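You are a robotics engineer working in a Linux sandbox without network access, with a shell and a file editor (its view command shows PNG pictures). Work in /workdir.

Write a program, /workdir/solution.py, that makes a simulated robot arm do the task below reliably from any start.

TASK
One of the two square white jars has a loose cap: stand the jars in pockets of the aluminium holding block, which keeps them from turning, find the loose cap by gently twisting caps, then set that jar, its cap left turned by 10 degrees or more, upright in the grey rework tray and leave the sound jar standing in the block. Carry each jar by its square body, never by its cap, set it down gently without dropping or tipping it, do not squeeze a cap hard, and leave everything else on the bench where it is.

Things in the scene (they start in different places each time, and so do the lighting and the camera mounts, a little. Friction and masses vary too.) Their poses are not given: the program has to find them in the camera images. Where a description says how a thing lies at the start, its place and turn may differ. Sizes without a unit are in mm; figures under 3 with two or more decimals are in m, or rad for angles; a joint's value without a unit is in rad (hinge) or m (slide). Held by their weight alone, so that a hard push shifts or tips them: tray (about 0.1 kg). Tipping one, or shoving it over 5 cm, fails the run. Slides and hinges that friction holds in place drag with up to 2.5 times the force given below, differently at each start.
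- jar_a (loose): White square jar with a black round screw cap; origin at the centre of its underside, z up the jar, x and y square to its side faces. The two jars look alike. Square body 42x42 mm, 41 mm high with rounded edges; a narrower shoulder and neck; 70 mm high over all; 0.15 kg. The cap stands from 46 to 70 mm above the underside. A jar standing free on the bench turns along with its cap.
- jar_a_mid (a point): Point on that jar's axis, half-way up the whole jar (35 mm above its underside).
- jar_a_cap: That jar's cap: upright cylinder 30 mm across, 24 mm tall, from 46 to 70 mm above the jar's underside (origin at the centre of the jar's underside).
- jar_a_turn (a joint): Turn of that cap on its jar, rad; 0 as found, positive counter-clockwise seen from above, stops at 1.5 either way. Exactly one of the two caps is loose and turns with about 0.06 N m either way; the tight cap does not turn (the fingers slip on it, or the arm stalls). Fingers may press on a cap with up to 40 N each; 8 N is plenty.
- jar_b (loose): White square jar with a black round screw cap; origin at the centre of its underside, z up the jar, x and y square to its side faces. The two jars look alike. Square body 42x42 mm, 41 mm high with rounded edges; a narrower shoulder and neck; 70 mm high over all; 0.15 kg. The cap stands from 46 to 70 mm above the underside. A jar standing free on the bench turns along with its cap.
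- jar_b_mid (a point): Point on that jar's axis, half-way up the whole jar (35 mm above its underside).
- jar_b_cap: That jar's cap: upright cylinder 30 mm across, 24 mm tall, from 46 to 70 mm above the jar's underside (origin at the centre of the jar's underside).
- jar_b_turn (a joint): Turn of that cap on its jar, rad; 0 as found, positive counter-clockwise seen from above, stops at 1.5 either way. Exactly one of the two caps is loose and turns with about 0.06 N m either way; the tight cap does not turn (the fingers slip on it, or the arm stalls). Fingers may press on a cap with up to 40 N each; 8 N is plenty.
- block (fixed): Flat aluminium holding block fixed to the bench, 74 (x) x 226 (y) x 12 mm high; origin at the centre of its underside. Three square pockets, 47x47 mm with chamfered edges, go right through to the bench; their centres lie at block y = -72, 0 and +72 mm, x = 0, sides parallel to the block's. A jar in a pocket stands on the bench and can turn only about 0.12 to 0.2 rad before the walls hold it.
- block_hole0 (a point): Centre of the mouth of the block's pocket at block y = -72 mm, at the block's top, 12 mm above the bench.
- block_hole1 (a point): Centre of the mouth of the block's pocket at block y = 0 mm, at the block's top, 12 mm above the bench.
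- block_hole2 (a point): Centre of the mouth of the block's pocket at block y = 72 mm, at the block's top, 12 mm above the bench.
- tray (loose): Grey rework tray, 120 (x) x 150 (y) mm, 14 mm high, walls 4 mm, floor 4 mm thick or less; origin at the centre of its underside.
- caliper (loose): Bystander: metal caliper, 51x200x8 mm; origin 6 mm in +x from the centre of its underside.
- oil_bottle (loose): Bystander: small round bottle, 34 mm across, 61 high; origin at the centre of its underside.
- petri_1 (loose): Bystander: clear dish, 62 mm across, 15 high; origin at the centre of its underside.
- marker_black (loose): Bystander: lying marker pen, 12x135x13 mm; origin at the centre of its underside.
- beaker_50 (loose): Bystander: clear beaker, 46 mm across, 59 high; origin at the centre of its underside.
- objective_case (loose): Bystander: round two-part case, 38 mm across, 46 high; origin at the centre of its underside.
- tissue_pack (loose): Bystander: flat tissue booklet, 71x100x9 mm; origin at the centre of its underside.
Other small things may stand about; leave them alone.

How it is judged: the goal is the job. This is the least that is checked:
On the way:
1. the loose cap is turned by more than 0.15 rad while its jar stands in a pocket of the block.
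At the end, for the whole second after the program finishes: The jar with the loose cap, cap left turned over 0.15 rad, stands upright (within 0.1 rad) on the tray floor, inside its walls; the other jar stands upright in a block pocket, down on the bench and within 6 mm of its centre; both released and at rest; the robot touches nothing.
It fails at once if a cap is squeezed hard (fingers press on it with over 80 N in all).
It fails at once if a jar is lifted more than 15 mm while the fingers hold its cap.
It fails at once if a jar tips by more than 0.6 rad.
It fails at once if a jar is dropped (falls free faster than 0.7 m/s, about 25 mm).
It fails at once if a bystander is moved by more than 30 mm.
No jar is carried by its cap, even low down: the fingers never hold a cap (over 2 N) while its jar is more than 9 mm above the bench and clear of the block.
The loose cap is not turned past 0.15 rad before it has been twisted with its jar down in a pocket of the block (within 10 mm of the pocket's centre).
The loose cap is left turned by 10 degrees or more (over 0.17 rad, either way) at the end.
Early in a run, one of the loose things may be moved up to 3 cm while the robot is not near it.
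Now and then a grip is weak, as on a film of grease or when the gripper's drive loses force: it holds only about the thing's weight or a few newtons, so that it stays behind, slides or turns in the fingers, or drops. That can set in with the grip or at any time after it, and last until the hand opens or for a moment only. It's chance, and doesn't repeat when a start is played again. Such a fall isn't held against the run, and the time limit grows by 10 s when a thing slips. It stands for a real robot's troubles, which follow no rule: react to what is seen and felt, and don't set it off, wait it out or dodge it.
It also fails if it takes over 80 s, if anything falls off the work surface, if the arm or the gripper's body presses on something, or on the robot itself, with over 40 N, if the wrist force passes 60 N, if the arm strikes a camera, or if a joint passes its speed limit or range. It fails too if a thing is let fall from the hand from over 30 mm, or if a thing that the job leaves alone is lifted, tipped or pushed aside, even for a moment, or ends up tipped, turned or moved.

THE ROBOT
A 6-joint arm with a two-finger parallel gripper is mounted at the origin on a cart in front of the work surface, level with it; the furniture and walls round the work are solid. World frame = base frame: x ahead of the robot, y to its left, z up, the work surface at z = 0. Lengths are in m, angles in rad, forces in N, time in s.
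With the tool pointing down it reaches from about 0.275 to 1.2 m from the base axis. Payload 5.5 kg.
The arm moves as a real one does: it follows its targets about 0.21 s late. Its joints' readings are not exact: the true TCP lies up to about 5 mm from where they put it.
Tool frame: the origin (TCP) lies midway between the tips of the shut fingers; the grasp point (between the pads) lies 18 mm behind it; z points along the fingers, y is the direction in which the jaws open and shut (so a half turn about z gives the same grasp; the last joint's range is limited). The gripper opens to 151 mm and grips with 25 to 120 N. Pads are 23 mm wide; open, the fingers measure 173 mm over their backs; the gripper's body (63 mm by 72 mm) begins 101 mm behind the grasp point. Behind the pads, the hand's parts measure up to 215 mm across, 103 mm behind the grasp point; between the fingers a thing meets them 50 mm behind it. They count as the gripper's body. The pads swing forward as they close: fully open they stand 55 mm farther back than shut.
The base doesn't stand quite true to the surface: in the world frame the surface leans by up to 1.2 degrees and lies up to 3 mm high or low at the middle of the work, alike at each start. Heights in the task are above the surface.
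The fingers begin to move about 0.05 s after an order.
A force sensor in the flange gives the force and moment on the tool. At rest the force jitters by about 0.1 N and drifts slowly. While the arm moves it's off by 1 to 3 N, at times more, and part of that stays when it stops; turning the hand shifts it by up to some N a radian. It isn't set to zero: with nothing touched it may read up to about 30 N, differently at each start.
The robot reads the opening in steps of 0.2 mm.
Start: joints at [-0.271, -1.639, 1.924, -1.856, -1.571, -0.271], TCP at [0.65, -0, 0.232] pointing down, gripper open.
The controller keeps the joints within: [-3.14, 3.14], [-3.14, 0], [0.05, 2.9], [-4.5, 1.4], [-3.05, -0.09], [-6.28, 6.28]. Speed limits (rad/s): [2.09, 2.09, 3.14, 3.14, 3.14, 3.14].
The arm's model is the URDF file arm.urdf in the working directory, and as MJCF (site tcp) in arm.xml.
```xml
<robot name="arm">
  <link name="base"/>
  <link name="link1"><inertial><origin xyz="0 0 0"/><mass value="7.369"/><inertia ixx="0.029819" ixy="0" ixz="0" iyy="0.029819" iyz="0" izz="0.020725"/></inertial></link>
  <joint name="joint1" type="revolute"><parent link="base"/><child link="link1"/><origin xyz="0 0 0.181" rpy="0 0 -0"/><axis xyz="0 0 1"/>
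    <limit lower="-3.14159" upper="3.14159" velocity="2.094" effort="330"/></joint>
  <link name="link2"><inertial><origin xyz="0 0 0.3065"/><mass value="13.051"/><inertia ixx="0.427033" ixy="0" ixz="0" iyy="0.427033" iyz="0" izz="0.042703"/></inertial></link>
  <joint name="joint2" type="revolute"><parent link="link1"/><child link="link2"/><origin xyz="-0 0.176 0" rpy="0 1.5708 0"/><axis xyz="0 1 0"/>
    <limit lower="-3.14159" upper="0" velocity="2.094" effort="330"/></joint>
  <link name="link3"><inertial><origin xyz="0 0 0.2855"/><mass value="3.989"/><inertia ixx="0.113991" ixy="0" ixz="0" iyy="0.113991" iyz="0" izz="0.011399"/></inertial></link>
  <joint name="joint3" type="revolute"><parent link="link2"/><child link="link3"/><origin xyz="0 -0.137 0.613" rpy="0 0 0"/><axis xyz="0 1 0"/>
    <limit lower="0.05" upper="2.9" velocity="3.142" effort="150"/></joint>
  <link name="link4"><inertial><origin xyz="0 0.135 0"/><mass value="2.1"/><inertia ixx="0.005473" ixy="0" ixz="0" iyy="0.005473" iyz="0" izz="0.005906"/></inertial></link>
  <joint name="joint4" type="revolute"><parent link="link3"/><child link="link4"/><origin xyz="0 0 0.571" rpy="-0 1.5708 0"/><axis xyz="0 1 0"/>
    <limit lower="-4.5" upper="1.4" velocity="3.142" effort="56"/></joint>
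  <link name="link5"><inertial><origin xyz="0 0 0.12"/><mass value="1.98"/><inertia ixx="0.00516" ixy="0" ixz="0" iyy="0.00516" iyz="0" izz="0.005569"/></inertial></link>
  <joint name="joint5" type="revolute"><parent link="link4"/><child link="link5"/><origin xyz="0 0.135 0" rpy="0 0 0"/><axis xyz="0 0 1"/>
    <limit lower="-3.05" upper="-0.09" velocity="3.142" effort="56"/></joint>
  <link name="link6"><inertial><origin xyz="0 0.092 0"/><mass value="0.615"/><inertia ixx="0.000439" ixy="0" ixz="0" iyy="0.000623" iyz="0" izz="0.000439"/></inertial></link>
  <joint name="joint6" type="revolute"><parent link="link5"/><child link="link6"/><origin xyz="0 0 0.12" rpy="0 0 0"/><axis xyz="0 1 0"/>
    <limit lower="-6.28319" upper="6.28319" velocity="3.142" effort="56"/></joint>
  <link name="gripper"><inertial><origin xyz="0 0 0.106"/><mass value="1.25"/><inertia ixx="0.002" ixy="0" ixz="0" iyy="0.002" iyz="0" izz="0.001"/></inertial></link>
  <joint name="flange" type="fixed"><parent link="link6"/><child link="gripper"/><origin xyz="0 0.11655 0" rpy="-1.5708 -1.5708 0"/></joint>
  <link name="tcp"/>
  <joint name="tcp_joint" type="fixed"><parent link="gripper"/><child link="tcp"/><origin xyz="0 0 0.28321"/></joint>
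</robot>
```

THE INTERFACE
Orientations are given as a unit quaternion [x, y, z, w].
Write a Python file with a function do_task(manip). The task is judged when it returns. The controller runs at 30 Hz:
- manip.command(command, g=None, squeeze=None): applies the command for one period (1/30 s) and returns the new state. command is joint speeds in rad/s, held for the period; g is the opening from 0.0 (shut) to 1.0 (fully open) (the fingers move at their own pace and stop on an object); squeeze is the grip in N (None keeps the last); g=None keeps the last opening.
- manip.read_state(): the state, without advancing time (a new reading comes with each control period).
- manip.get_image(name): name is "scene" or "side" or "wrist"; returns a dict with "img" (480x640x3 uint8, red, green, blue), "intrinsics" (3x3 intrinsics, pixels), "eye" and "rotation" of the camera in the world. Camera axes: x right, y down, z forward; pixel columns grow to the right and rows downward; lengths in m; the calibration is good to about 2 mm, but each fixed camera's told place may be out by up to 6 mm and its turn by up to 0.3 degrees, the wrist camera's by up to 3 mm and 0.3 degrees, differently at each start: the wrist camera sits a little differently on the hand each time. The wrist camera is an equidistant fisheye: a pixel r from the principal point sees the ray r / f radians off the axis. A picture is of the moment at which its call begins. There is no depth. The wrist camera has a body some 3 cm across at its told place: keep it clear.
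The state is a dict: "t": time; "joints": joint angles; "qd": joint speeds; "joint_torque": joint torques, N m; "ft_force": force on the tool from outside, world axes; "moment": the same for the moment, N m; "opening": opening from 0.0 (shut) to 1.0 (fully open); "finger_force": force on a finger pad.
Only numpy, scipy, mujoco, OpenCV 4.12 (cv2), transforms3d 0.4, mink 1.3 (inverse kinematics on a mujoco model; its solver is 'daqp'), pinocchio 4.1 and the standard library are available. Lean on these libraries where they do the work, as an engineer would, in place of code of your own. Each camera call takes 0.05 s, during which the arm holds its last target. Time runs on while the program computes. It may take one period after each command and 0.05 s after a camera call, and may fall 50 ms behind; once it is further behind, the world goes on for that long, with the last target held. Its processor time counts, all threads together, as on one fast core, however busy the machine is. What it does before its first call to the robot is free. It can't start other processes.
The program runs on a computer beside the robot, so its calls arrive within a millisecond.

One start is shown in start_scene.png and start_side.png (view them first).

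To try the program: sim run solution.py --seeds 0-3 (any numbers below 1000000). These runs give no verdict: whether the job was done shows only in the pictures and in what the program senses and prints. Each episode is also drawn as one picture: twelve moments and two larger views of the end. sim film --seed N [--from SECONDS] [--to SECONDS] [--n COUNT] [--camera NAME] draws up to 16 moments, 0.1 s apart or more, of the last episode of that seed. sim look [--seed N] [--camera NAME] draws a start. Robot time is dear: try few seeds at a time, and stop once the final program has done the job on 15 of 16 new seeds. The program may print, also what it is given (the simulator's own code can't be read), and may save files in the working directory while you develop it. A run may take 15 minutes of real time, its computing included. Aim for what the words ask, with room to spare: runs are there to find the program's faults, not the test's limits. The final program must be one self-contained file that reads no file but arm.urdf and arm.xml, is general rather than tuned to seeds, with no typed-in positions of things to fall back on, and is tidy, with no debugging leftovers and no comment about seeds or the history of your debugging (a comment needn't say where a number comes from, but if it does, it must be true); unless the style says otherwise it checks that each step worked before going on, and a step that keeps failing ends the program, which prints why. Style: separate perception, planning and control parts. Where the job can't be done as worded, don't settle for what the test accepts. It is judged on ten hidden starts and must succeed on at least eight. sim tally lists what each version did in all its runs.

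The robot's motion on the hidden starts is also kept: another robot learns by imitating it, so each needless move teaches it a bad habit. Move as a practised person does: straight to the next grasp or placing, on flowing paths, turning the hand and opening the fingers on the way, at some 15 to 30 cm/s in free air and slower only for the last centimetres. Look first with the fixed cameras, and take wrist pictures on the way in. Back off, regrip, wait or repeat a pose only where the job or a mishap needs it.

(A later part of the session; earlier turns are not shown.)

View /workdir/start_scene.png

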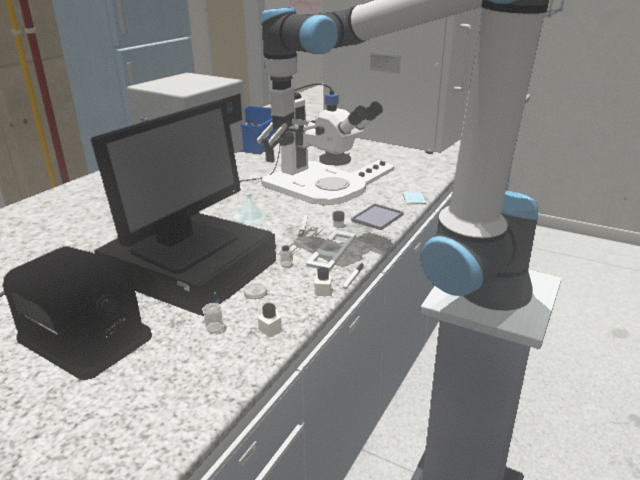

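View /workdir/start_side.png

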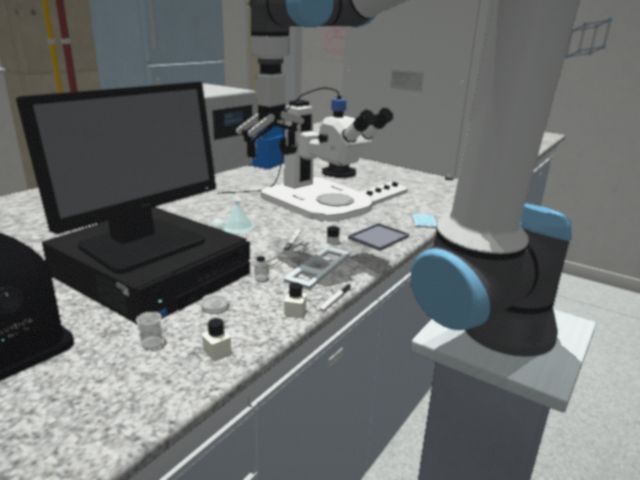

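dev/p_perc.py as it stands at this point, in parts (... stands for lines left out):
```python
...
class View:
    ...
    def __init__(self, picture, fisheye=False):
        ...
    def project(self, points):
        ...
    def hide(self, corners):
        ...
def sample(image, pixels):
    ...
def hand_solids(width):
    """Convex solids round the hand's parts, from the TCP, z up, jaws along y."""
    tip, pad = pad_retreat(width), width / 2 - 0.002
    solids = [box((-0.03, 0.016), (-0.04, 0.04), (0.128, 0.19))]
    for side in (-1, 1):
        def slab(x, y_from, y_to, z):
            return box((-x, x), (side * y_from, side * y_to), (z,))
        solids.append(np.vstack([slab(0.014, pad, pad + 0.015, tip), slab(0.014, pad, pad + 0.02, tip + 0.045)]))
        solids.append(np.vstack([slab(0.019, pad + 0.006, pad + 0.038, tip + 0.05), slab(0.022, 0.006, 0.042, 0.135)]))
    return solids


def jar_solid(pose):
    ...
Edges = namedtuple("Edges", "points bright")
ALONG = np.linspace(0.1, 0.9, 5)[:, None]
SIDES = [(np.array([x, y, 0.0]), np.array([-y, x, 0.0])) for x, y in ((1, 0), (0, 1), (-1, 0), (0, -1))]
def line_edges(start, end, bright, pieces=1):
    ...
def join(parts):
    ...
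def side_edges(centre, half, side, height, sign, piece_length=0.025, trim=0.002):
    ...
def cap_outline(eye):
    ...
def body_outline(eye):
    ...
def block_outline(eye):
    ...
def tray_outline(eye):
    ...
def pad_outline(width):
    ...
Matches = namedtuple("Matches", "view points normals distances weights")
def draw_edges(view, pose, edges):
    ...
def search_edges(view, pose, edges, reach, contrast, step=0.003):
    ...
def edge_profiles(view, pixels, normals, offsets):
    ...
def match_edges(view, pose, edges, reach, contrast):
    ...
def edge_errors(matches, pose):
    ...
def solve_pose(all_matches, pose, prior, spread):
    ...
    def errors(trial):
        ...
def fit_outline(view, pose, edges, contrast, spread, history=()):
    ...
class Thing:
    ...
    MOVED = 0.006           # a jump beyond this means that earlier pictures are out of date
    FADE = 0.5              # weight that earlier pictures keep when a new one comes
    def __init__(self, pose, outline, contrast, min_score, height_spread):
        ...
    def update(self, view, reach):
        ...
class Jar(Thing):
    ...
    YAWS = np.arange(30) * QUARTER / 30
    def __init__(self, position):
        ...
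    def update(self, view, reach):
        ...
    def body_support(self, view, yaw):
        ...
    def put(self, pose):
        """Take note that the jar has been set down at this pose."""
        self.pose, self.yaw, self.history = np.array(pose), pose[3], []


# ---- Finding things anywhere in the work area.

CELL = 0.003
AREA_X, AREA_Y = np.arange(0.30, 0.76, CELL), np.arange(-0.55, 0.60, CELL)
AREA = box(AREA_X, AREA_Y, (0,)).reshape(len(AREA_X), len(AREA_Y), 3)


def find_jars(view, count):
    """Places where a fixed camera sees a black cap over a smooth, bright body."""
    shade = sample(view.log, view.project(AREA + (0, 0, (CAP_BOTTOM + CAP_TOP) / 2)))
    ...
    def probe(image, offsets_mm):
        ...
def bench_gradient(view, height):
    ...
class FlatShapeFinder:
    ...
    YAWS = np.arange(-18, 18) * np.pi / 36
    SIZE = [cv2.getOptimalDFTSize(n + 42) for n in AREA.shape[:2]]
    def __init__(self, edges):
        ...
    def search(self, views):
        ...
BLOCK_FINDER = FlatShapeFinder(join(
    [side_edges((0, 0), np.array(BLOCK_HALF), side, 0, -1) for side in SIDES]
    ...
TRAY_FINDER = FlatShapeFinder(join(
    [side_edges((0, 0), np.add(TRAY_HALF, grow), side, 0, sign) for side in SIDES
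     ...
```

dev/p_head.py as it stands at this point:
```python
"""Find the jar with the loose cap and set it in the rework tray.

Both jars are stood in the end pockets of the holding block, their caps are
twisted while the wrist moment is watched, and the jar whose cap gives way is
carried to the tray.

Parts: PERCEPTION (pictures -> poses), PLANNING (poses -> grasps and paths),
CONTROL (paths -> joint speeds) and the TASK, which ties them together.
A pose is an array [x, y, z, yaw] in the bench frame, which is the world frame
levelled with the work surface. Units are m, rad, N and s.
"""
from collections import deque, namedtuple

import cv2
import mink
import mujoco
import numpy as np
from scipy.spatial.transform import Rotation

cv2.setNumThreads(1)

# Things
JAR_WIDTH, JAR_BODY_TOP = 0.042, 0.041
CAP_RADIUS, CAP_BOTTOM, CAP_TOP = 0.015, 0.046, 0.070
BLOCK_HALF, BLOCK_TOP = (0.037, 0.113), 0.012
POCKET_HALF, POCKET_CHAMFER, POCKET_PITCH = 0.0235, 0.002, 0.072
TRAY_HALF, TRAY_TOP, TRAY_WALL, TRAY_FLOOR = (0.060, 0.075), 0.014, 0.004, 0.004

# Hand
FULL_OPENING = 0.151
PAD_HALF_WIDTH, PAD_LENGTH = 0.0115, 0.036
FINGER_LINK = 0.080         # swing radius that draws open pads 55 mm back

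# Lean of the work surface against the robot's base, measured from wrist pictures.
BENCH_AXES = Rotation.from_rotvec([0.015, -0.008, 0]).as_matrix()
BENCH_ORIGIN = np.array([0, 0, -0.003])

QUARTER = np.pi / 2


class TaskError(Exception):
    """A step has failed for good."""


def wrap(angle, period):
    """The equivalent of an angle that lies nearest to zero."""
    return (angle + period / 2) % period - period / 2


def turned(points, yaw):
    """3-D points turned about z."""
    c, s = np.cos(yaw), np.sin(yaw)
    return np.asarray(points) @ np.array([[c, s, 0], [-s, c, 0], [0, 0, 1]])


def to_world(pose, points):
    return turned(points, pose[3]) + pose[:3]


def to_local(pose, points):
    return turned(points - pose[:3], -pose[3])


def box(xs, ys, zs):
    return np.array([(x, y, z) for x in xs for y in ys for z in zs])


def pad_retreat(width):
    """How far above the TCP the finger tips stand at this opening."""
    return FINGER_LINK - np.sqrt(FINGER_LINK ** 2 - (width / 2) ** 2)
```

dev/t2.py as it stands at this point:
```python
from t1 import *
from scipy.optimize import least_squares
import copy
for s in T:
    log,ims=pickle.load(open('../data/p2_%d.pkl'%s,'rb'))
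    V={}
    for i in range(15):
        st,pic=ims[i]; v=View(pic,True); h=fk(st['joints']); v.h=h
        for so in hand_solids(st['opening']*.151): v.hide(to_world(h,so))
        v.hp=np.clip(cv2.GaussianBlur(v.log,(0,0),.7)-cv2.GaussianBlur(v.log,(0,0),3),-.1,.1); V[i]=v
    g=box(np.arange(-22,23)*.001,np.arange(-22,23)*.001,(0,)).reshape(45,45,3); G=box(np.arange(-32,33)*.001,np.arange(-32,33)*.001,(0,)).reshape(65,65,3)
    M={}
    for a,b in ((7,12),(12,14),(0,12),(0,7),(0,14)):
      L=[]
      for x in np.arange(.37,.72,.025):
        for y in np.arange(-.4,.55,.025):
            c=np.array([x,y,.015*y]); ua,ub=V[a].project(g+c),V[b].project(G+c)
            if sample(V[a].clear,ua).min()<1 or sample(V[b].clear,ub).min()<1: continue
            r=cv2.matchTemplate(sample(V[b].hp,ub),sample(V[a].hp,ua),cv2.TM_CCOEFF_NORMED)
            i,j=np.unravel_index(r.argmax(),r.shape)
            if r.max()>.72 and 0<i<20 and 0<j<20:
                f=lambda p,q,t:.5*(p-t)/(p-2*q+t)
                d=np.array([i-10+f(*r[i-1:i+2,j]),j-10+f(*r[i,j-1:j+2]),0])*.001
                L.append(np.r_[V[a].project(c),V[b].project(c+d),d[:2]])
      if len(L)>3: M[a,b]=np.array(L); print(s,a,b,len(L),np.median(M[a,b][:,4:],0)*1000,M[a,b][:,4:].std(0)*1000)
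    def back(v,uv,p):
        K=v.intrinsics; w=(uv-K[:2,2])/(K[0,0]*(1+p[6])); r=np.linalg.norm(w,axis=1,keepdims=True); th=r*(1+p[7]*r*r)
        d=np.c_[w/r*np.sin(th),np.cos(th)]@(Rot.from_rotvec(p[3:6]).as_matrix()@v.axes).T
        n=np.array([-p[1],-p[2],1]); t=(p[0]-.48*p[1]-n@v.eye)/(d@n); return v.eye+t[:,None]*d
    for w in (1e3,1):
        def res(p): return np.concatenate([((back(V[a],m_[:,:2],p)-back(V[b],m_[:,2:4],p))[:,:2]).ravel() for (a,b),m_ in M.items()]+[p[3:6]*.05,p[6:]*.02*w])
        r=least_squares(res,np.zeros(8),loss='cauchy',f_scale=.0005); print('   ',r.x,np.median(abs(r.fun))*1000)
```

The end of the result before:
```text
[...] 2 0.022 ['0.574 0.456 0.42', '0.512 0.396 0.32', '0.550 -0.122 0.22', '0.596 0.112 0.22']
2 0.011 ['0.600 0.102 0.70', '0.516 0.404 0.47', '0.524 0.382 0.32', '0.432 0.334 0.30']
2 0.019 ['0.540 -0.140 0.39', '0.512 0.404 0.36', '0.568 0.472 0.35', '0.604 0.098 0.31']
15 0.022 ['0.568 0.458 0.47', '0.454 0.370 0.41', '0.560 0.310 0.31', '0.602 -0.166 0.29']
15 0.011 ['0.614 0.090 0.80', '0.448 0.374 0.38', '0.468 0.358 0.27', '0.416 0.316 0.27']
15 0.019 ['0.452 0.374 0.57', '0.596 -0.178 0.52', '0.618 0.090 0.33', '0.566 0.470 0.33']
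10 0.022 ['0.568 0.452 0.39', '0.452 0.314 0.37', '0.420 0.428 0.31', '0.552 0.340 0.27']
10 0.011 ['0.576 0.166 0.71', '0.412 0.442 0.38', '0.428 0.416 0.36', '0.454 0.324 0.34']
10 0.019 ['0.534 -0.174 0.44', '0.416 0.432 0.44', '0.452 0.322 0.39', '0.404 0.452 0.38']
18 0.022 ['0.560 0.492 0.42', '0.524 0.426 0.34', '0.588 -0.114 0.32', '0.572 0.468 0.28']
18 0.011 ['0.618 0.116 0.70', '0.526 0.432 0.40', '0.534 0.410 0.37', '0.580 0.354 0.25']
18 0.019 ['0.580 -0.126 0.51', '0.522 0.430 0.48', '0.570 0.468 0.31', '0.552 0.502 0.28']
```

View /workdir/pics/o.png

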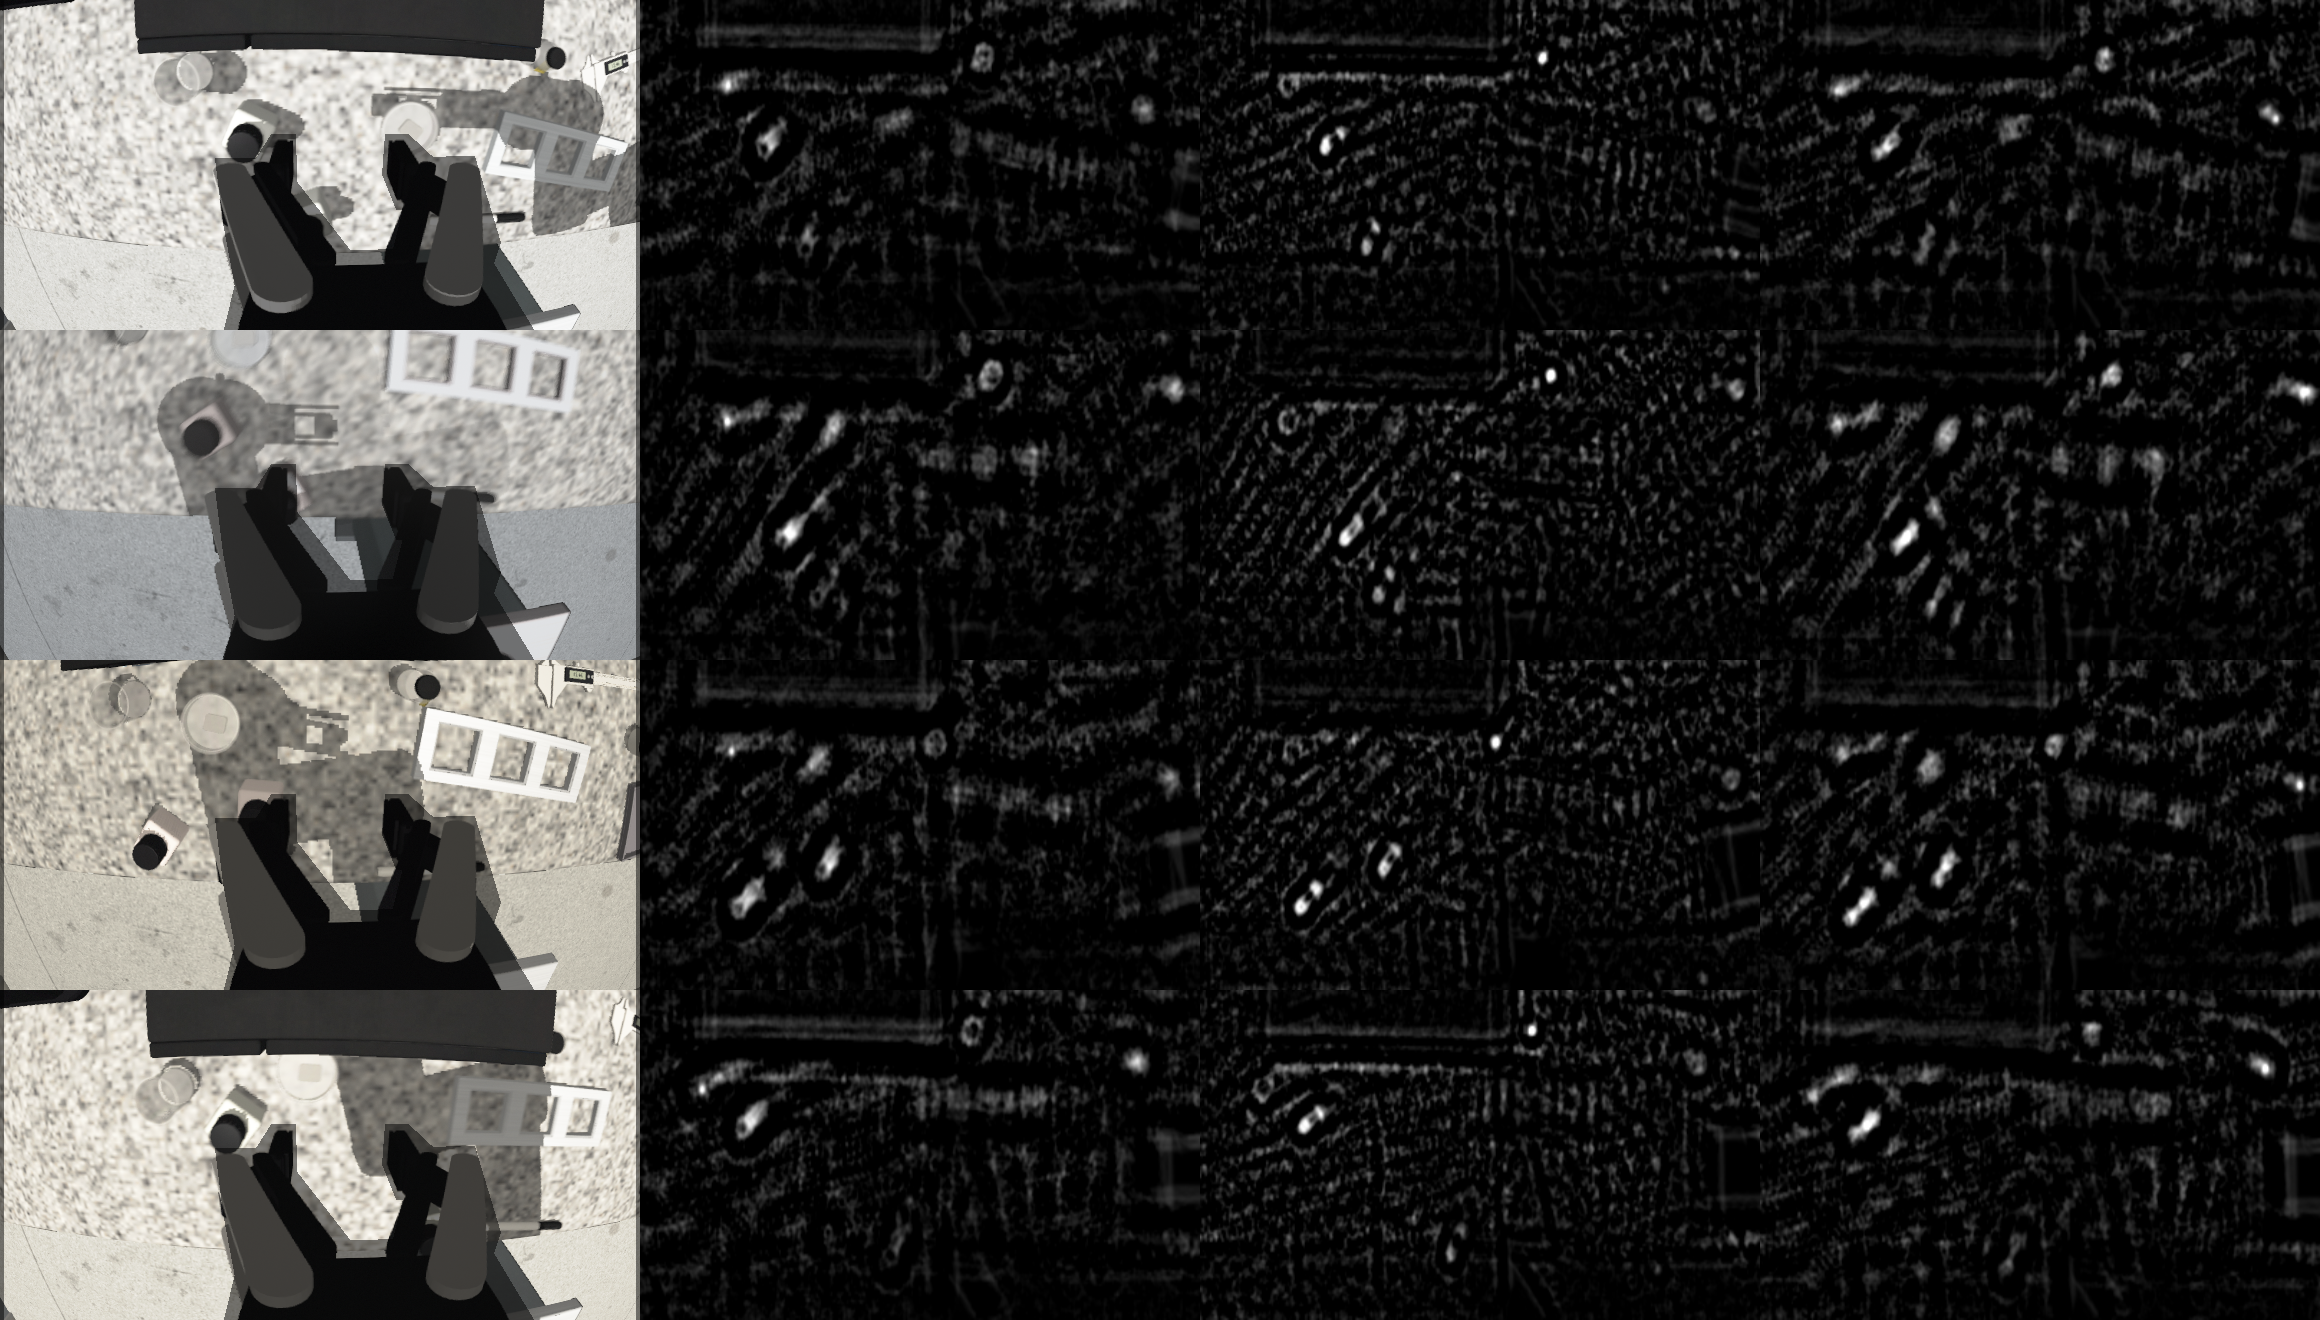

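```bash
cd /workdir/dev; python - <<'E'
p=open('p_perc.py').read()
p=p.replace("np.arange(0.30, 0.76, CELL), np.arange(-0.55, 0.60, CELL)","np.arange(0.30, 0.70, CELL), np.arange(-0.48, 0.58, CELL)")
p=p.replace("pad + 0.038","pad + 0.041")
p+='''

def find_furniture(view):
    """Points along the edges of big black things, such as the computer."""
    shade = sample(view.log, view.project(AREA))
    dark = cv2.morphologyEx((shade < np.median(shade) - 0.8).astype(np.uint8), cv2.MORPH_OPEN, np.ones((21, 21)))
    return AREA[dark > cv2.erode(dark, np.ones((3, 3)))][:, :2]


class RoundThingFinder:
    """Finds a tall round bystander by its rim, which lines up over views only at its true height."""

    STEP = 0.002
    GRID_X, GRID_Y = np.arange(AREA_X[0], AREA_X[-1], STEP), np.arange(AREA_Y[0], AREA_Y[-1], STEP)
    GRID = np.stack(np.meshgrid(GRID_X, GRID_Y, [0], indexing="ij"), -1)[:, :, 0].astype(np.float32)

    def __init__(self, radius, rim_radius, height):
        self.radius, self.height = radius, height
        steps = np.arange(-14, 15) * self.STEP
        ring = steps[:, None] + 1j * steps
        weight = np.exp(-((np.abs(ring) - rim_radius) / self.STEP) ** 2)
        self.kernel = weight / weight.sum() * np.exp(2j * np.angle(ring))
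        self.votes = np.zeros(self.GRID.shape[:2], np.float32)

    def add(self, view):
        pixels = view.project(self.GRID + (0, 0, self.height))
        plan = sample(view.log, pixels)
        gx, gy = cv2.Sobel(plan, -1, 0, 1, ksize=1), cv2.Sobel(plan, -1, 1, 0, ksize=1)
        scale = sample(view.clear, pixels) / (gx * gx + gy * gy + 0.04 ** 2)
        self.votes += cv2.filter2D((gx * gx - gy * gy) * scale, -1, self.kernel.real)
        self.votes += cv2.filter2D(2 * gx * gy * scale, -1, self.kernel.imag)

    def place(self, taken):
        """The best place that lies clear of the places already taken."""
        order = np.argpartition(self.votes.ravel(), -1000)[-1000:]
        places, votes = self.GRID.reshape(-1, 3)[order, :2], self.votes.ravel()[order]
        free = np.linalg.norm(places[:, None] - np.array(taken), axis=2).min(1) > JAR_WIDTH
        return places[(votes * free).argmax()]


class Scene:
    """What the cameras tell about the bench, kept up to date picture by picture."""

    SURVEY_VIEWS = 6        # wrist pictures that are searched for bystanders

    def __init__(self):
        self.jars, self.block, self.tray = [], None, None
        self.furniture = np.empty((0, 2))
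        self.round_finders = [RoundThingFinder(0.017, 0.011, 0.061),     # oil bottle
                              RoundThingFinder(0.019, 0.019, 0.046),     # objective case
                              RoundThingFinder(0.023, 0.022, 0.059)]     # beaker
        self.bystanders = []
        self.surveyed = 0
        self.mount_errors = []
        self.chores = deque()

    def work(self):
        """Do a little of the slower picture work; called once in each control period."""
        if self.chores and next(self.chores[0], StopIteration) is StopIteration:
            self.chores.popleft()

    def survey(self, scene, side, wrist):
        """First look. The jars are found at once, the rest while the arm is under way."""
        self.jars = [Jar(place) for place in find_jars(scene, 2)]
        if len(self.jars) < 2:
            return False
        self.furniture = find_furniture(scene)
        self.chores.append(self.find_block_and_tray(scene, side, wrist))
        return True

    def find_block_and_tray(self, scene, side, wrist):
        pose, score = yield from BLOCK_FINDER.search([wrist, scene])
        if score < 0.25:
            raise TaskError("the holding block is not to be seen")
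        self.block = Thing(pose, block_outline, contrast=0.08, min_score=0.45, height_spread=0.002)
        pose, score = yield from TRAY_FINDER.search([scene, side])
        if score < 0.2:
            raise TaskError("the tray is not to be seen")
        self.tray = Thing(pose, tray_outline, contrast=0.08, min_score=0.55, height_spread=1e-5)

    def find_bystanders(self, view):
        for finder in self.round_finders:
            finder.add(view)
            yield
        found = []
        for finder in self.round_finders:
            taken = [jar.pose[:2] for jar in self.jars] + [place for place, _ in found]
            found.append((finder.place(taken), finder.radius))
        self.bystanders = found

    def obstacles(self, but):
        """Rows of x, y and radius for the tall things that the fingers must miss."""
        rows = [(*place, radius) for place, radius in self.bystanders]
        rows += [(*jar.pose[:2], JAR_WIDTH / np.sqrt(2)) for jar in self.jars if jar is not but]
        return np.array(rows + [(*point, 0.015) for point in self.furniture])

    def wrist_view(self, picture, hand, width, pads_free):
        """A wrist picture with the hand masked out and the camera's place corrected.

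        The pads show where they are, so they give away the error of the camera's mount.
        """
        view = View(picture, fisheye=True)
        if pads_free:
            fit = fit_outline(view, hand, pad_outline(width), 0.3, (0.003, 0.003, 0.002, 1e-5))
            if fit is not None and fit[1].weights.sum() > 5.5:
                self.mount_errors.append(to_local(hand, fit[0][:3]))
        if self.mount_errors:
            view.eye -= turned(np.median(self.mount_errors, 0), hand[3])
        for solid in hand_solids(width):
            view.hide(to_world(hand, solid))
        return view

    def update(self, view, jars):
        """Refine the poses of these jars, the block and the tray; returns the things seen."""
        if self.surveyed < self.SURVEY_VIEWS:
            self.surveyed += 1
            self.chores.append(self.find_bystanders(copy.deepcopy(view)))
        seen = [jar for jar in jars if jar.update(view, 0.039)]
        for jar in jars:
            view.hide(jar_solid(jar.pose))
        if self.block and self.block.update(view, 0.006 if self.block.history else 0.018):
            seen.append(self.block)
        if self.tray and self.tray.update(view, 0.045):
            seen.append(self.tray)
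        for thing in self.jars + [self.tray] * bool(self.tray):
            thing.pose[2] = self.level
        return seen

    @property
    def level(self):
        """Height of the bench as the arm's readings have it; the block shows it best."""
        return self.block.pose[2] if self.block else 0.0

    def jar_in_hand(self, view, expected):
        """Pose of the held jar, at the expected height; None if its cap is not near there."""
        edges = cap_outline(to_local(expected, view.eye))
        pose, score = search_edges(view, expected, edges, 0.012, 0.3)
        fit = fit_outline(view, pose, edges, 0.1, (0.01, 0.01, 1e-5, 1e-5)) if score > 0.5 else None
        return fit and fit[0]

    def pocket(self, index):
        """Pose of a pocket's floor; index is -1, 0 or 1 along the block."""
        return np.append(to_world(self.block.pose, (0, index * POCKET_PITCH, 0)), self.block.pose[3])


'''
open('p_perc.py','w').write(p)
h=open('p_head.py').read().replace("from collections","import copy\nfrom collections")
open('p_head.py','w').write(h)
E
cat > p_rest.py <<'E'
# =============================================================================
# PLANNING
# =============================================================================

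BODY_OPEN, CAP_OPEN = 0.060, 0.050      # openings on the way in and out
BODY_SHUT = 0.036       # wider than a cap, so that a slipping jar is never caught by it
CAP_SHUT = 0.024
BODY_GRIP_HEIGHT, CAP_GRIP_HEIGHT = 0.020, 0.052    # of the TCP above the jar's underside
HOVER_HEIGHT = 0.085    # TCP clear above caps and bystanders
CRUISE_HEIGHT = 0.110   # TCP with a carried jar clear above them

CRUISE_SPEED, LIFT_SPEED, REACH_SPEED, INSERT_SPEED, TOUCH_SPEED = 0.27, 0.20, 0.13, 0.045, 0.012
TURN_SPEED = 1.2
UP, TURN, LEVEL = np.array([0, 0, 1.0, 0]), np.array([0, 0, 0, 1.0]), np.array([1.0, 1, 0, 1])


def finger_clearance(position, yaw, obstacles):
    """Least gap between the open fingers and the obstacles."""
    local = to_local(np.array([*position[:2], 0, yaw]), obstacles * (1, 1, 0))[:, :2]
    outside = np.maximum(np.abs(local) - (0.018, BODY_OPEN / 2 + 0.02), 0)
    return (np.linalg.norm(outside, axis=1) - obstacles[:, 2]).min(initial=np.inf)


def choose_yaw(position, square_yaw, present_yaw, obstacles):
    """The hand's yaw square to a jar or pocket: first room for the fingers, then least turning."""
    def merit(yaw):
        room = min(finger_clearance(position, yaw, obstacles), 0.015)
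        return room - 0.003 * abs(yaw - present_yaw) - 0.003 * abs(yaw)

    return max(wrap(square_yaw, QUARTER) + QUARTER * np.array([-1, 0, 1]), key=merit)


def hand_pose_for(place, yaw, grip):
    """Where the hand must be for a jar held at grip, in the hand's frame, to stand at this place."""
    return np.append(place[:3] - turned(grip, yaw), yaw)


class Stroke(namedtuple("Stroke", "shift start duration ramp")):
    """A straight move that speeds up and slows down smoothly over the time ramp."""

    def done(self, t):
        def ramped(s):
            u = min(max(s / self.ramp, 0), 1)
            return self.ramp * (u ** 3 - u ** 4 / 2) + max(s - self.ramp, 0)

        run = self.duration - self.ramp
        return (ramped(t - self.start) - ramped(t - self.start - run)) / run

    @property
    def end(self):
        return self.start + self.duration


class Path:
    """The hand's path as a sum of overlapping strokes, which blend into one flowing motion."""

    def __init__(self, pose):
        self.now = 0.0
        self.reset(pose)

    def reset(self, pose):
        self.origin, self.strokes = np.array(pose), []

    def at(self, t):
        return self.origin + sum(stroke.shift * stroke.done(t) for stroke in self.strokes)

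    @property
    def goal(self):
        return self.origin + sum(stroke.shift for stroke in self.strokes)

    def time_left(self, axes=LEVEL + UP):
        ends = [stroke.end for stroke in self.strokes if np.any(stroke.shift * axes)]
        return max(ends + [self.now]) - self.now

    def advance(self, dt):
        self.now += dt
        self.origin = self.origin + sum(s.shift for s in self.strokes if s.end <= self.now)
        self.strokes = [s for s in self.strokes if s.end > self.now]

    def add(self, shift, speed, ramp=0.3, delay=0.0, at_least=0.0, turn_speed=TURN_SPEED):
        """Lay one more stroke on the path; returns its duration."""
        run = max(np.linalg.norm(shift[:3]) / speed, abs(shift[3]) / turn_speed, ramp, at_least - ramp)
        self.strokes.append(Stroke(shift, self.now + delay, run + ramp, ramp))
        return run + ramp

    def to_height(self, z, speed, **timing):
        return self.add(UP * (z - self.goal[2]), speed, **timing)

    def travel(self, goal, height):
        """Arc over to above the goal at this height: rise first, or sink on the way."""
        rise, across = height - self.goal[2], LEVEL * (goal - self.goal)
        if rise > 0:
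            delay = 0.45 * self.to_height(height, LIFT_SPEED, ramp=0.35)
            self.add(across, CRUISE_SPEED, ramp=0.5, delay=delay)
        else:
            self.to_height(height, LIFT_SPEED, ramp=0.5, at_least=self.add(across, CRUISE_SPEED, ramp=0.5))

    def steer(self, goal):
        """Bend the path towards a corrected goal, within the time that is left if that will do."""
        shift = LEVEL * (goal - self.goal)
        if np.linalg.norm(shift[:2]) > 0.0003 or abs(shift[3]) > 0.015:
            size = np.linalg.norm(shift[:2]) / 0.03 + abs(shift[3])
            waiting = max([s.start - self.now for s in self.strokes if np.any(s.shift * LEVEL)] + [0])
            self.add(shift, REACH_SPEED, ramp=min(0.12 + 0.3 * size, 0.35), delay=waiting,
                     at_least=self.time_left(LEVEL) - waiting)

    def brake(self, time=0.25):
        """Drop what is planned and run out smoothly."""
        here = self.at(self.now)
        shift = (self.at(self.now + 1e-3) - here) / 1e-3 * time
        self.reset(here - shift / 2)
        self.strokes.append(Stroke(shift, self.now - time, 2 * time, time))


# =============================================================================
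# CONTROL
# =============================================================================

PERIOD, PICTURE_TIME = 1 / 30, 0.05
SQUEEZE = 25.0          # the least the gripper gives, and ample for a jar
POINTING_DOWN = np.diag([1.0, -1, -1])


class Arm:
    """Makes the arm follow a Path, tool square to the bench, and reads its senses."""

    def __init__(self, manip):
        model = mujoco.MjModel.from_xml_path("arm.xml")
        self.target, self.measured = mink.Configuration(model), mink.Configuration(model)
        self.tcp_task = mink.FrameTask("tcp", "site", position_cost=1.0, orientation_cost=0.3)
        self.limits = [mink.ConfigurationLimit(model)]
        self.manip = manip
        self.forces, self.torques, self.widths = deque(maxlen=15), deque(maxlen=6), deque(maxlen=3)
        self.sense(manip.read_state())
        self.target.update(self.state["joints"])
        self.path = Path(self.pose)
        self.clock = self.time
        self.opening = self.width

    def sense(self, state):
        self.state, self.time = state, state["t"]
        self.measured.update(state["joints"])
        tcp = self.measured.get_transform_frame_to_world("tcp", "site").as_matrix()
        axes = BENCH_AXES.T @ tcp[:3, :3]
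        self.pose = np.append((tcp[:3, 3] - BENCH_ORIGIN) @ BENCH_AXES, np.arctan2(axes[1, 0], axes[0, 0]))
        self.width, self.finger_force = state["opening"] * FULL_OPENING, state["finger_force"]
        self.widths.append(self.width)
        self.forces.append(state["ft_force"] @ BENCH_AXES)
        self.torques.append(state["moment"] @ tcp[:3, 2])

    @property
    def fresh_force(self):
        """Force that has come on within the last moments; free of the sensor's offset and drift."""
        return self.forces[-1] - np.median(list(self.forces)[:9], 0)

    @property
    def fingers_still(self):
        return np.ptp(self.widths) < 0.0005

    def arrived(self, distance=0.001, angle=0.02):
        error = self.path.goal - self.pose
        return np.linalg.norm(error[:3]) < distance and abs(error[3]) < angle

    def step(self, pause_follows=0.0):
        """One control period. The target runs ahead of a pause and catches up after it."""
        dt = np.clip(self.time + PERIOD + pause_follows / 2 - self.clock, 0, 1.8 * PERIOD)
        self.clock = max(self.clock + dt, self.time + PERIOD)
        self.path.advance(dt)
        pose = self.path.at(self.path.now)
        axes = BENCH_AXES @ Rotation.from_euler("z", pose[3]).as_matrix() @ POINTING_DOWN
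        self.tcp_task.set_target(mink.SE3.from_rotation_and_translation(
            mink.SO3.from_matrix(axes), BENCH_AXES @ pose[:3] + BENCH_ORIGIN))
        before = self.target.q
        for _ in range(2):
            speeds = mink.solve_ik(self.target, [self.tcp_task], 1.0, "daqp", 1e-9, limits=self.limits)
            self.target.integrate_inplace(speeds, 1.0)
        speeds = (self.target.q - before) / PERIOD
        speeds /= max(np.abs(speeds / SPEED_CAPS).max(), 1)
        self.target.update(before + speeds * PERIOD)
        self.sense(self.manip.command(speeds, g=min(self.opening / FULL_OPENING, 1), squeeze=SQUEEZE))

    def halt(self):
        """Stop pressing on at once: take the target back to where the lagging arm is."""
        self.path.reset(self.pose)

    def picture(self, camera):
        """A picture, with the hand's pose and opening at its moment."""
        self.step(PICTURE_TIME)
        picture, pose, width = self.manip.get_image(camera), self.pose, self.width
        self.time += PICTURE_TIME
        return picture, pose, width


SPEED_CAPS = 0.85 * np.array([2.09, 2.09, 3.14, 3.14, 3.14, 3.14])


# =============================================================================
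# TASK
# =============================================================================

ATTEMPTS = 4
TWIST, TWIST_SPEED = 0.7, 0.8
TIGHT_TORQUE = 0.28


class Mishap(Exception):
    """A step went wrong in a way that another try may mend."""


class Job:
    def __init__(self, manip):
        self.scene = Scene()
        self.arm = Arm(manip)
        self.path = self.arm.path
        self.held, self.grip = None, None       # the jar in the hand, and its place in the hand's frame
        self.seen = {}                          # when each thing was last seen by the wrist camera
        self.last_look = -np.inf

    def run(self):
        self.survey()
        first, second = sorted(self.scene.jars, key=lambda jar: np.linalg.norm(jar.pose[:2] - self.arm.pose[:2]))
        self.pick(first)
        near = min((-1, 1), key=lambda i: np.linalg.norm(self.scene.pocket(i)[:2] - first.pose[:2]))
        self.place(lambda: self.scene.pocket(near), self.scene.block)
        self.pick(second)
        self.place(lambda: self.scene.pocket(-near), self.scene.block)
        for jar in (second, first):
            if self.twist(jar):
                break
        self.pick(jar, in_pocket=-near if jar is second else near)
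        self.place(lambda: self.scene.tray.pose + UP * TRAY_FLOOR, self.scene.tray)
        self.path.to_height(self.scene.level + HOVER_HEIGHT + 0.015, LIFT_SPEED)
        self.follow(lambda: self.arm.arrived(0.003))

    def survey(self):
        self.arm.opening = BODY_OPEN
        wrist = self.scene.wrist_view(*self.arm.picture("wrist"), pads_free=False)
        scene, side = (View(self.arm.picture(name)[0]) for name in ("scene", "side"))
        if not self.scene.survey(scene, side, wrist):
            raise TaskError("the two jars are not to be seen")

    def look(self):
        arm, scene = self.arm, self.scene
        pads_free = arm.fingers_still and self.held is None and arm.pose[2] > HOVER_HEIGHT
        picture, hand, width = arm.picture("wrist")
        self.last_look = arm.time
        view = scene.wrist_view(picture, hand, width, pads_free)
        if self.held:
            expected = np.append(to_world(hand, self.grip), hand[3])
            found = scene.jar_in_hand(view, expected)
            print("   hand %.2f" % arm.time, None if found is None else np.round(1000 * (to_local(hand, found[:3]) - self.grip), 1))
            view.hide(jar_solid(expected))
        for thing in scene.update(view, [jar for jar in scene.jars if jar is not self.held]):
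            self.seen[thing] = arm.time

    def follow(self, until, aim=None, look_every=np.inf, timeout=6.0):
        """Follow the path until a condition holds, steering for aim() after each wrist picture."""
        deadline = self.arm.time + timeout
        while not until():
            if self.arm.time > deadline:
                raise Mishap("a step took too long")
            if self.arm.time - self.last_look >= look_every:
                self.look()
                if aim:
                    self.path.steer(aim())
            else:
                self.arm.step()
                self.scene.work()

    def move_over(self, thing, aim, cruise, hover):
        """Travel to hover height above aim(), until a close look at the thing has confirmed it."""
        self.path.travel(aim(), self.scene.level + cruise)
        self.follow(lambda: self.path.time_left(LEVEL) < 0.3, aim, look_every=0.3)
        self.path.to_height(self.scene.level + hover, LIFT_SPEED, ramp=0.35)
        since = self.arm.time
        self.follow(lambda: self.seen.get(thing, 0) > since and
                    np.linalg.norm((self.path.goal - self.arm.pose)[:2]) < 0.008, aim, look_every=0.15)

    def is_over(self, jar):
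        return np.linalg.norm((jar.pose - self.arm.pose)[:2]) < 0.008

    def close(self, opening):
        arm = self.arm
        arm.opening = opening
        start = arm.time
        self.follow(lambda: arm.time > start + 0.15 and arm.fingers_still)
        print("  closed %.2f w %.1f f %.1f" % (arm.time, arm.width * 1000, arm.finger_force))

    def release(self, opening):
        arm = self.arm
        free = arm.width + 0.005
        arm.opening = opening
        self.follow(lambda: arm.width > free)

    def pick(self, jar, in_pocket=None):
        arm, scene, path = self.arm, self.scene, self.path
        arm.opening = BODY_OPEN

        def aim():
            square = jar.yaw if in_pocket is None else scene.block.pose[3]
            if in_pocket is None and not jar.history:
                return np.append(jar.pose[:3], path.goal[3])
            if path.time_left(LEVEL) > 0.3 or in_pocket is not None:
                return np.append(jar.pose[:3], choose_yaw(jar.pose, square, path.goal[3], scene.obstacles(jar)))
            return np.append(jar.pose[:3], path.goal[3] + wrap(square - path.goal[3], QUARTER))

        if self.is_over(jar):
            path.steer(aim())
            self.follow(lambda: path.time_left(LEVEL) < 0.5)
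        else:
            self.move_over(jar, aim, CRUISE_HEIGHT, HOVER_HEIGHT)
        path.to_height(scene.level + BODY_GRIP_HEIGHT, REACH_SPEED)
        self.follow(lambda: arm.pose[2] < scene.level + 0.06, aim, look_every=0.2)
        self.follow(lambda: arm.arrived(0.003, 0.04))
        print("pick %.2f" % arm.time, np.round(jar.pose * 1000, 1), "yaw %.2f" % arm.pose[3], "level %.4f" % scene.level)
        self.close(BODY_SHUT)
        picture, hand, width = arm.picture("wrist")
        found = scene.jar_in_hand(scene.wrist_view(picture, hand, width, False), np.append(jar.pose[:3], hand[3]))
        self.held, self.grip = jar, to_local(hand, found[:3])
        print("  grip", np.round(self.grip * 1000, 1))

    def place(self, place, holder):
        arm, scene, path, jar = self.arm, self.scene, self.path, self.held
        yaw = choose_yaw(place(), place()[3], arm.pose[3], scene.obstacles(jar)) if holder is scene.block else arm.pose[3]

        def aim():
            square = yaw + wrap(place()[3] - yaw, QUARTER) if holder is scene.block else yaw
            return hand_pose_for(place(), square, self.grip)

        self.move_over(holder, aim, CRUISE_HEIGHT, 0.024 - self.grip[2])
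        self.follow(lambda: path.time_left(UP) < 0.25, aim, look_every=0.2)
        floor = aim()[2]
        path.to_height(floor + 0.004, INSERT_SPEED, ramp=0.2)
        path.to_height(floor - 0.006, TOUCH_SPEED, ramp=0.2, delay=path.time_left(UP) - 0.25)
        self.follow(lambda: arm.fresh_force[2] > 4 or arm.arrived())
        arm.halt()
        print("place %.2f" % arm.time, "dz %.1f" % (1000 * (arm.pose[2] - floor)), np.round(arm.fresh_force, 1), np.round(place() * 1000, 1))
        self.held = None
        jar.put(np.append(to_world(arm.pose, self.grip)[:2], (scene.level, arm.pose[3])))
        self.release(BODY_OPEN)

    def twist(self, jar):
        arm, scene, path = self.arm, self.scene, self.path
        yaw = arm.pose[3] if self.is_over(jar) else choose_yaw(jar.pose, jar.yaw, arm.pose[3], scene.obstacles(jar)) - TWIST / 2

        def aim():
            return np.append(jar.pose[:3], yaw)

        if self.is_over(jar):
            path.steer(aim())
        else:
            self.move_over(jar, aim, HOVER_HEIGHT + 0.01, HOVER_HEIGHT)
        path.to_height(scene.level + CAP_GRIP_HEIGHT, REACH_SPEED, ramp=0.25)
        arm.opening = CAP_OPEN
        self.follow(lambda: arm.arrived(0.008), aim, look_every=0.2)
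        self.follow(lambda: arm.arrived(0.002))
        self.close(CAP_SHUT)
        zero = np.mean(list(arm.torques)[-3:])
        path.add(TURN * TWIST, TOUCH_SPEED, ramp=0.2, turn_speed=TWIST_SPEED)
        self.follow(lambda: arm.torques[-1] - zero > TIGHT_TORQUE or arm.arrived(angle=0.05))
        loose = arm.torques[-1] - zero < TIGHT_TORQUE
        arm.halt()
        print("twist %.2f" % arm.time, loose, "%.2f %.3f" % (arm.pose[3] - yaw, arm.torques[-1] - zero))
        self.release(BODY_OPEN)
        return loose


def do_task(manip):
    try:
        Job(manip).run()
    except (TaskError, Mishap) as error:
        print("Stopped:", error)
E
cat > build.sh <<'E'
cd /workdir/dev; cat p_head.py p_perc.py p_rest.py > ../solution.py; cp ../solution.py sol.py
cat ../solution.py rec_tail.py > rec.py
E
cat > rec_tail.py <<'E'

# ---- development recorder
import pickle, hashlib, traceback
_inner = do_task
class _Rec:
    def __init__(s, m): s.m=m; s.log=[]; s.ims=[]; s.last=None
    def read_state(s): s.last=s.m.read_state(); return s.last
    def command(s, v, g=None, squeeze=None):
        s.last=s.m.command(v,g=g,squeeze=squeeze); s.log.append((s.last,np.array(v),g)); return s.last
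    def get_image(s,n):
        p=s.m.get_image(n); s.ims.append((n,s.last,p)); return p
def do_task(manip):
    r=_Rec(manip)
    try: _inner(r)
    except Exception: traceback.print_exc(file=__import__('sys').stdout)
    eye=[p for n,_,p in r.ims if n=='scene'][0]['eye']
    name='data/run_%s.pkl'%hashlib.md5(eye.tobytes()).hexdigest()[:6]
    pickle.dump((r.log,r.ims),open(name,'wb')); print('REC',name)
E
cat > go.sh <<'E'
cd /workdir; sh dev/build.sh; sim run dev/rec.py --seeds $1 > dev/last.log; python - <<'P'
import re,os
t=open('/workdir/dev/last.log').read()
for blk in re.split(r'(?m)^(?=seed \d+:)',t):
    m=re.search(r'REC (\S+)',blk)
    if m: os.rename(m[1],'data/r%s.pkl'%re.match(r'seed (\d+)',blk)[1])
P
grep -v REC dev/last.log
E
sh go.sh 0,2
```

```text
seed 0: ran (25.45 s)
  peaks (forces smoothed over 0.04 s; joint_speed as a share of its limit): {'wrist_N': 21.8, 'joint_speed': 0.41}
  printed:
    pick 3.08 [ 4.149e+02  2.373e+02 -1.000e-01 -2.000e-01] yaw -0.72 level -0.0001
      closed 3.35 w 41.1 f 26.3
      grip [  0.   -0.1 -20.7]
       hand 3.52 [-0. -0. -0.]
       hand 3.90 [ 0.1  0.1 -0. ]
       hand 4.28 [ 0.  0. -0.]
       hand 4.67 [ 0.1  0.  -0. ]
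       hand 4.92 [ 0.1  0.  -0. ]
       hand 5.17 [ 0.  0. -0.]
    place 6.37 dz -0.8 [-3.2  0.7 15.8] [ 5.193e+02  5.230e+01  1.000e-01 -2.607e+02]
    pick 9.43 [481.2 334.5  -1.2  -2.8] yaw -0.82 level -0.0012
      closed 9.70 w 41.1 f 27.2
      grip [ -0.2  -0.2 -20.7]
       hand 9.87 [-0. -0. -0.]
       hand 10.28 [ 0.1  0.1 -0. ]
       hand 10.70 [ 0.  0. -0.]
       hand 11.12 [ 0.1  0.  -0. ]
       hand 11.53 [ 0.  0. -0.]
       hand 11.95 [ 0.   0.1 -0. ]
       hand 12.20 [-0.  0.  0.]
    place 13.53 dz -1.3 [-5.5  4.2 17.2] [ 4.822e+02 -8.730e+01 -4.000e-01 -2.617e+02]
      closed 14.63 w 28.3 f 24.9
    twist 15.10 False 0.14 0.300
      closed 17.65 w 28.3 f 24.7
    twist 18.82 True 0.65 0.082
    pick 19.65 [ 5.200e+02  5.210e+01  1.000e-01 -4.551e+02] yaw -0.24 level 0.0001
      closed 19.88 w 42.9 f 23.0
      grip [  0.3  -0.  -20.8]
       hand 20.05 [-0.  0. -0.]
       hand 20.43 [ 0.2 -0.  -0. ]
       hand 20.82 [ 0.1 -0.  -0. ]
       hand 21.20 [ 0.1 -0.  -0. ]
       hand 21.58 [ 0.2 -0.  -0. ]
       hand 21.83 [ 0.1 -0.  -0. ]
       hand 22.08 [ 0.1  0.  -0. ]
    place 23.15 dz -0.6 [-3.2  3.4 17.9] [ 446.9 -247.6    4.8  110.6]
seed 2: ran (26.05 s)
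  peaks (forces smoothed over 0.04 s; joint_speed as a share of its limit): {'wrist_N': 31.22, 'joint_speed': 0.41}
  printed:
    pick 3.40 [417.3 342.8  -0.6  30.2] yaw 0.36 level -0.0006
      closed 3.67 w 41.1 f 26.7
      grip [ -0.1  -0.  -20.8]
       hand 3.83 [-0. -0. -0.]
       hand 4.22 [ 0.1 -0.  -0. ]
       hand 4.60 [ 0.  0. -0.]
       hand 4.98 [ 0.1 -0.  -0. ]
       hand 5.37 [ 0.1  0.  -0. ]
       hand 5.62 [ 0.  -0.1 -0. ]
    place 6.85 dz -1.0 [-0.4  0.8 10.9] [ 4.900e+02  9.220e+01 -1.000e-01 -1.825e+02]
    pick 10.02 [ 5.145e+02  4.002e+02 -1.000e-01  1.850e+01] yaw 1.10 level -0.0001
      closed 10.28 w 41.1 f 27.3
      grip [  0.1   0.1 -20.7]
       hand 10.45 [ 0. -0. -0.]
       hand 10.87 [ 0.1 -0.1 -0. ]
       hand 11.28 [ 0.1 -0.1 -0. ]
       hand 11.70 [ 0.1 -0.1 -0. ]
       hand 12.12 [ 0.1 -0.  -0. ]
       hand 12.53 [ 0.1 -0.  -0. ]
       hand 12.78 [ 0.1 -0.  -0. ]
       hand 13.03 [ 0.1 -0.  -0. ]
    place 14.13 dz -0.3 [-3.1  2.5 17.1] [ 4.649e+02 -5.070e+01 -2.000e-01 -1.825e+02]
      closed 15.23 w 28.3 f 25.0
    twist 15.73 False 0.17 0.593
      closed 18.28 w 28.3 f 24.6
    twist 19.45 True 0.65 0.149
    pick 20.35 [4.911e+02 9.170e+01 2.000e-01 4.601e+02] yaw -0.17 level 0.0002
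      closed 20.62 w 41.9 f 23.7
      grip [  0.4   0.1 -20.8]
       hand 20.78 [-0.  0. -0.]
       hand 21.17 [ 0.1 -0.  -0. ]
       hand 21.58 [-0.2  0.  -0. ]
       hand 22.00 [ 1.5 -0.2 -0. ]
       hand 22.38 [ 2.3 -0.1 -0. ]
       hand 22.70 [ 1.5 -0.2 -0. ]
       hand 22.95 [ 1.4 -0.1 -0. ]
    place 23.78 dz 4.7 [-3.5  4.8 31.3] [ 428.8 -266.4    3.4 -228.5]
seed 0 drawn, picture: /workdir/pics/film_33_0.png
seed 2 drawn, picture: /workdir/pics/film_33_2.png
2 run
```

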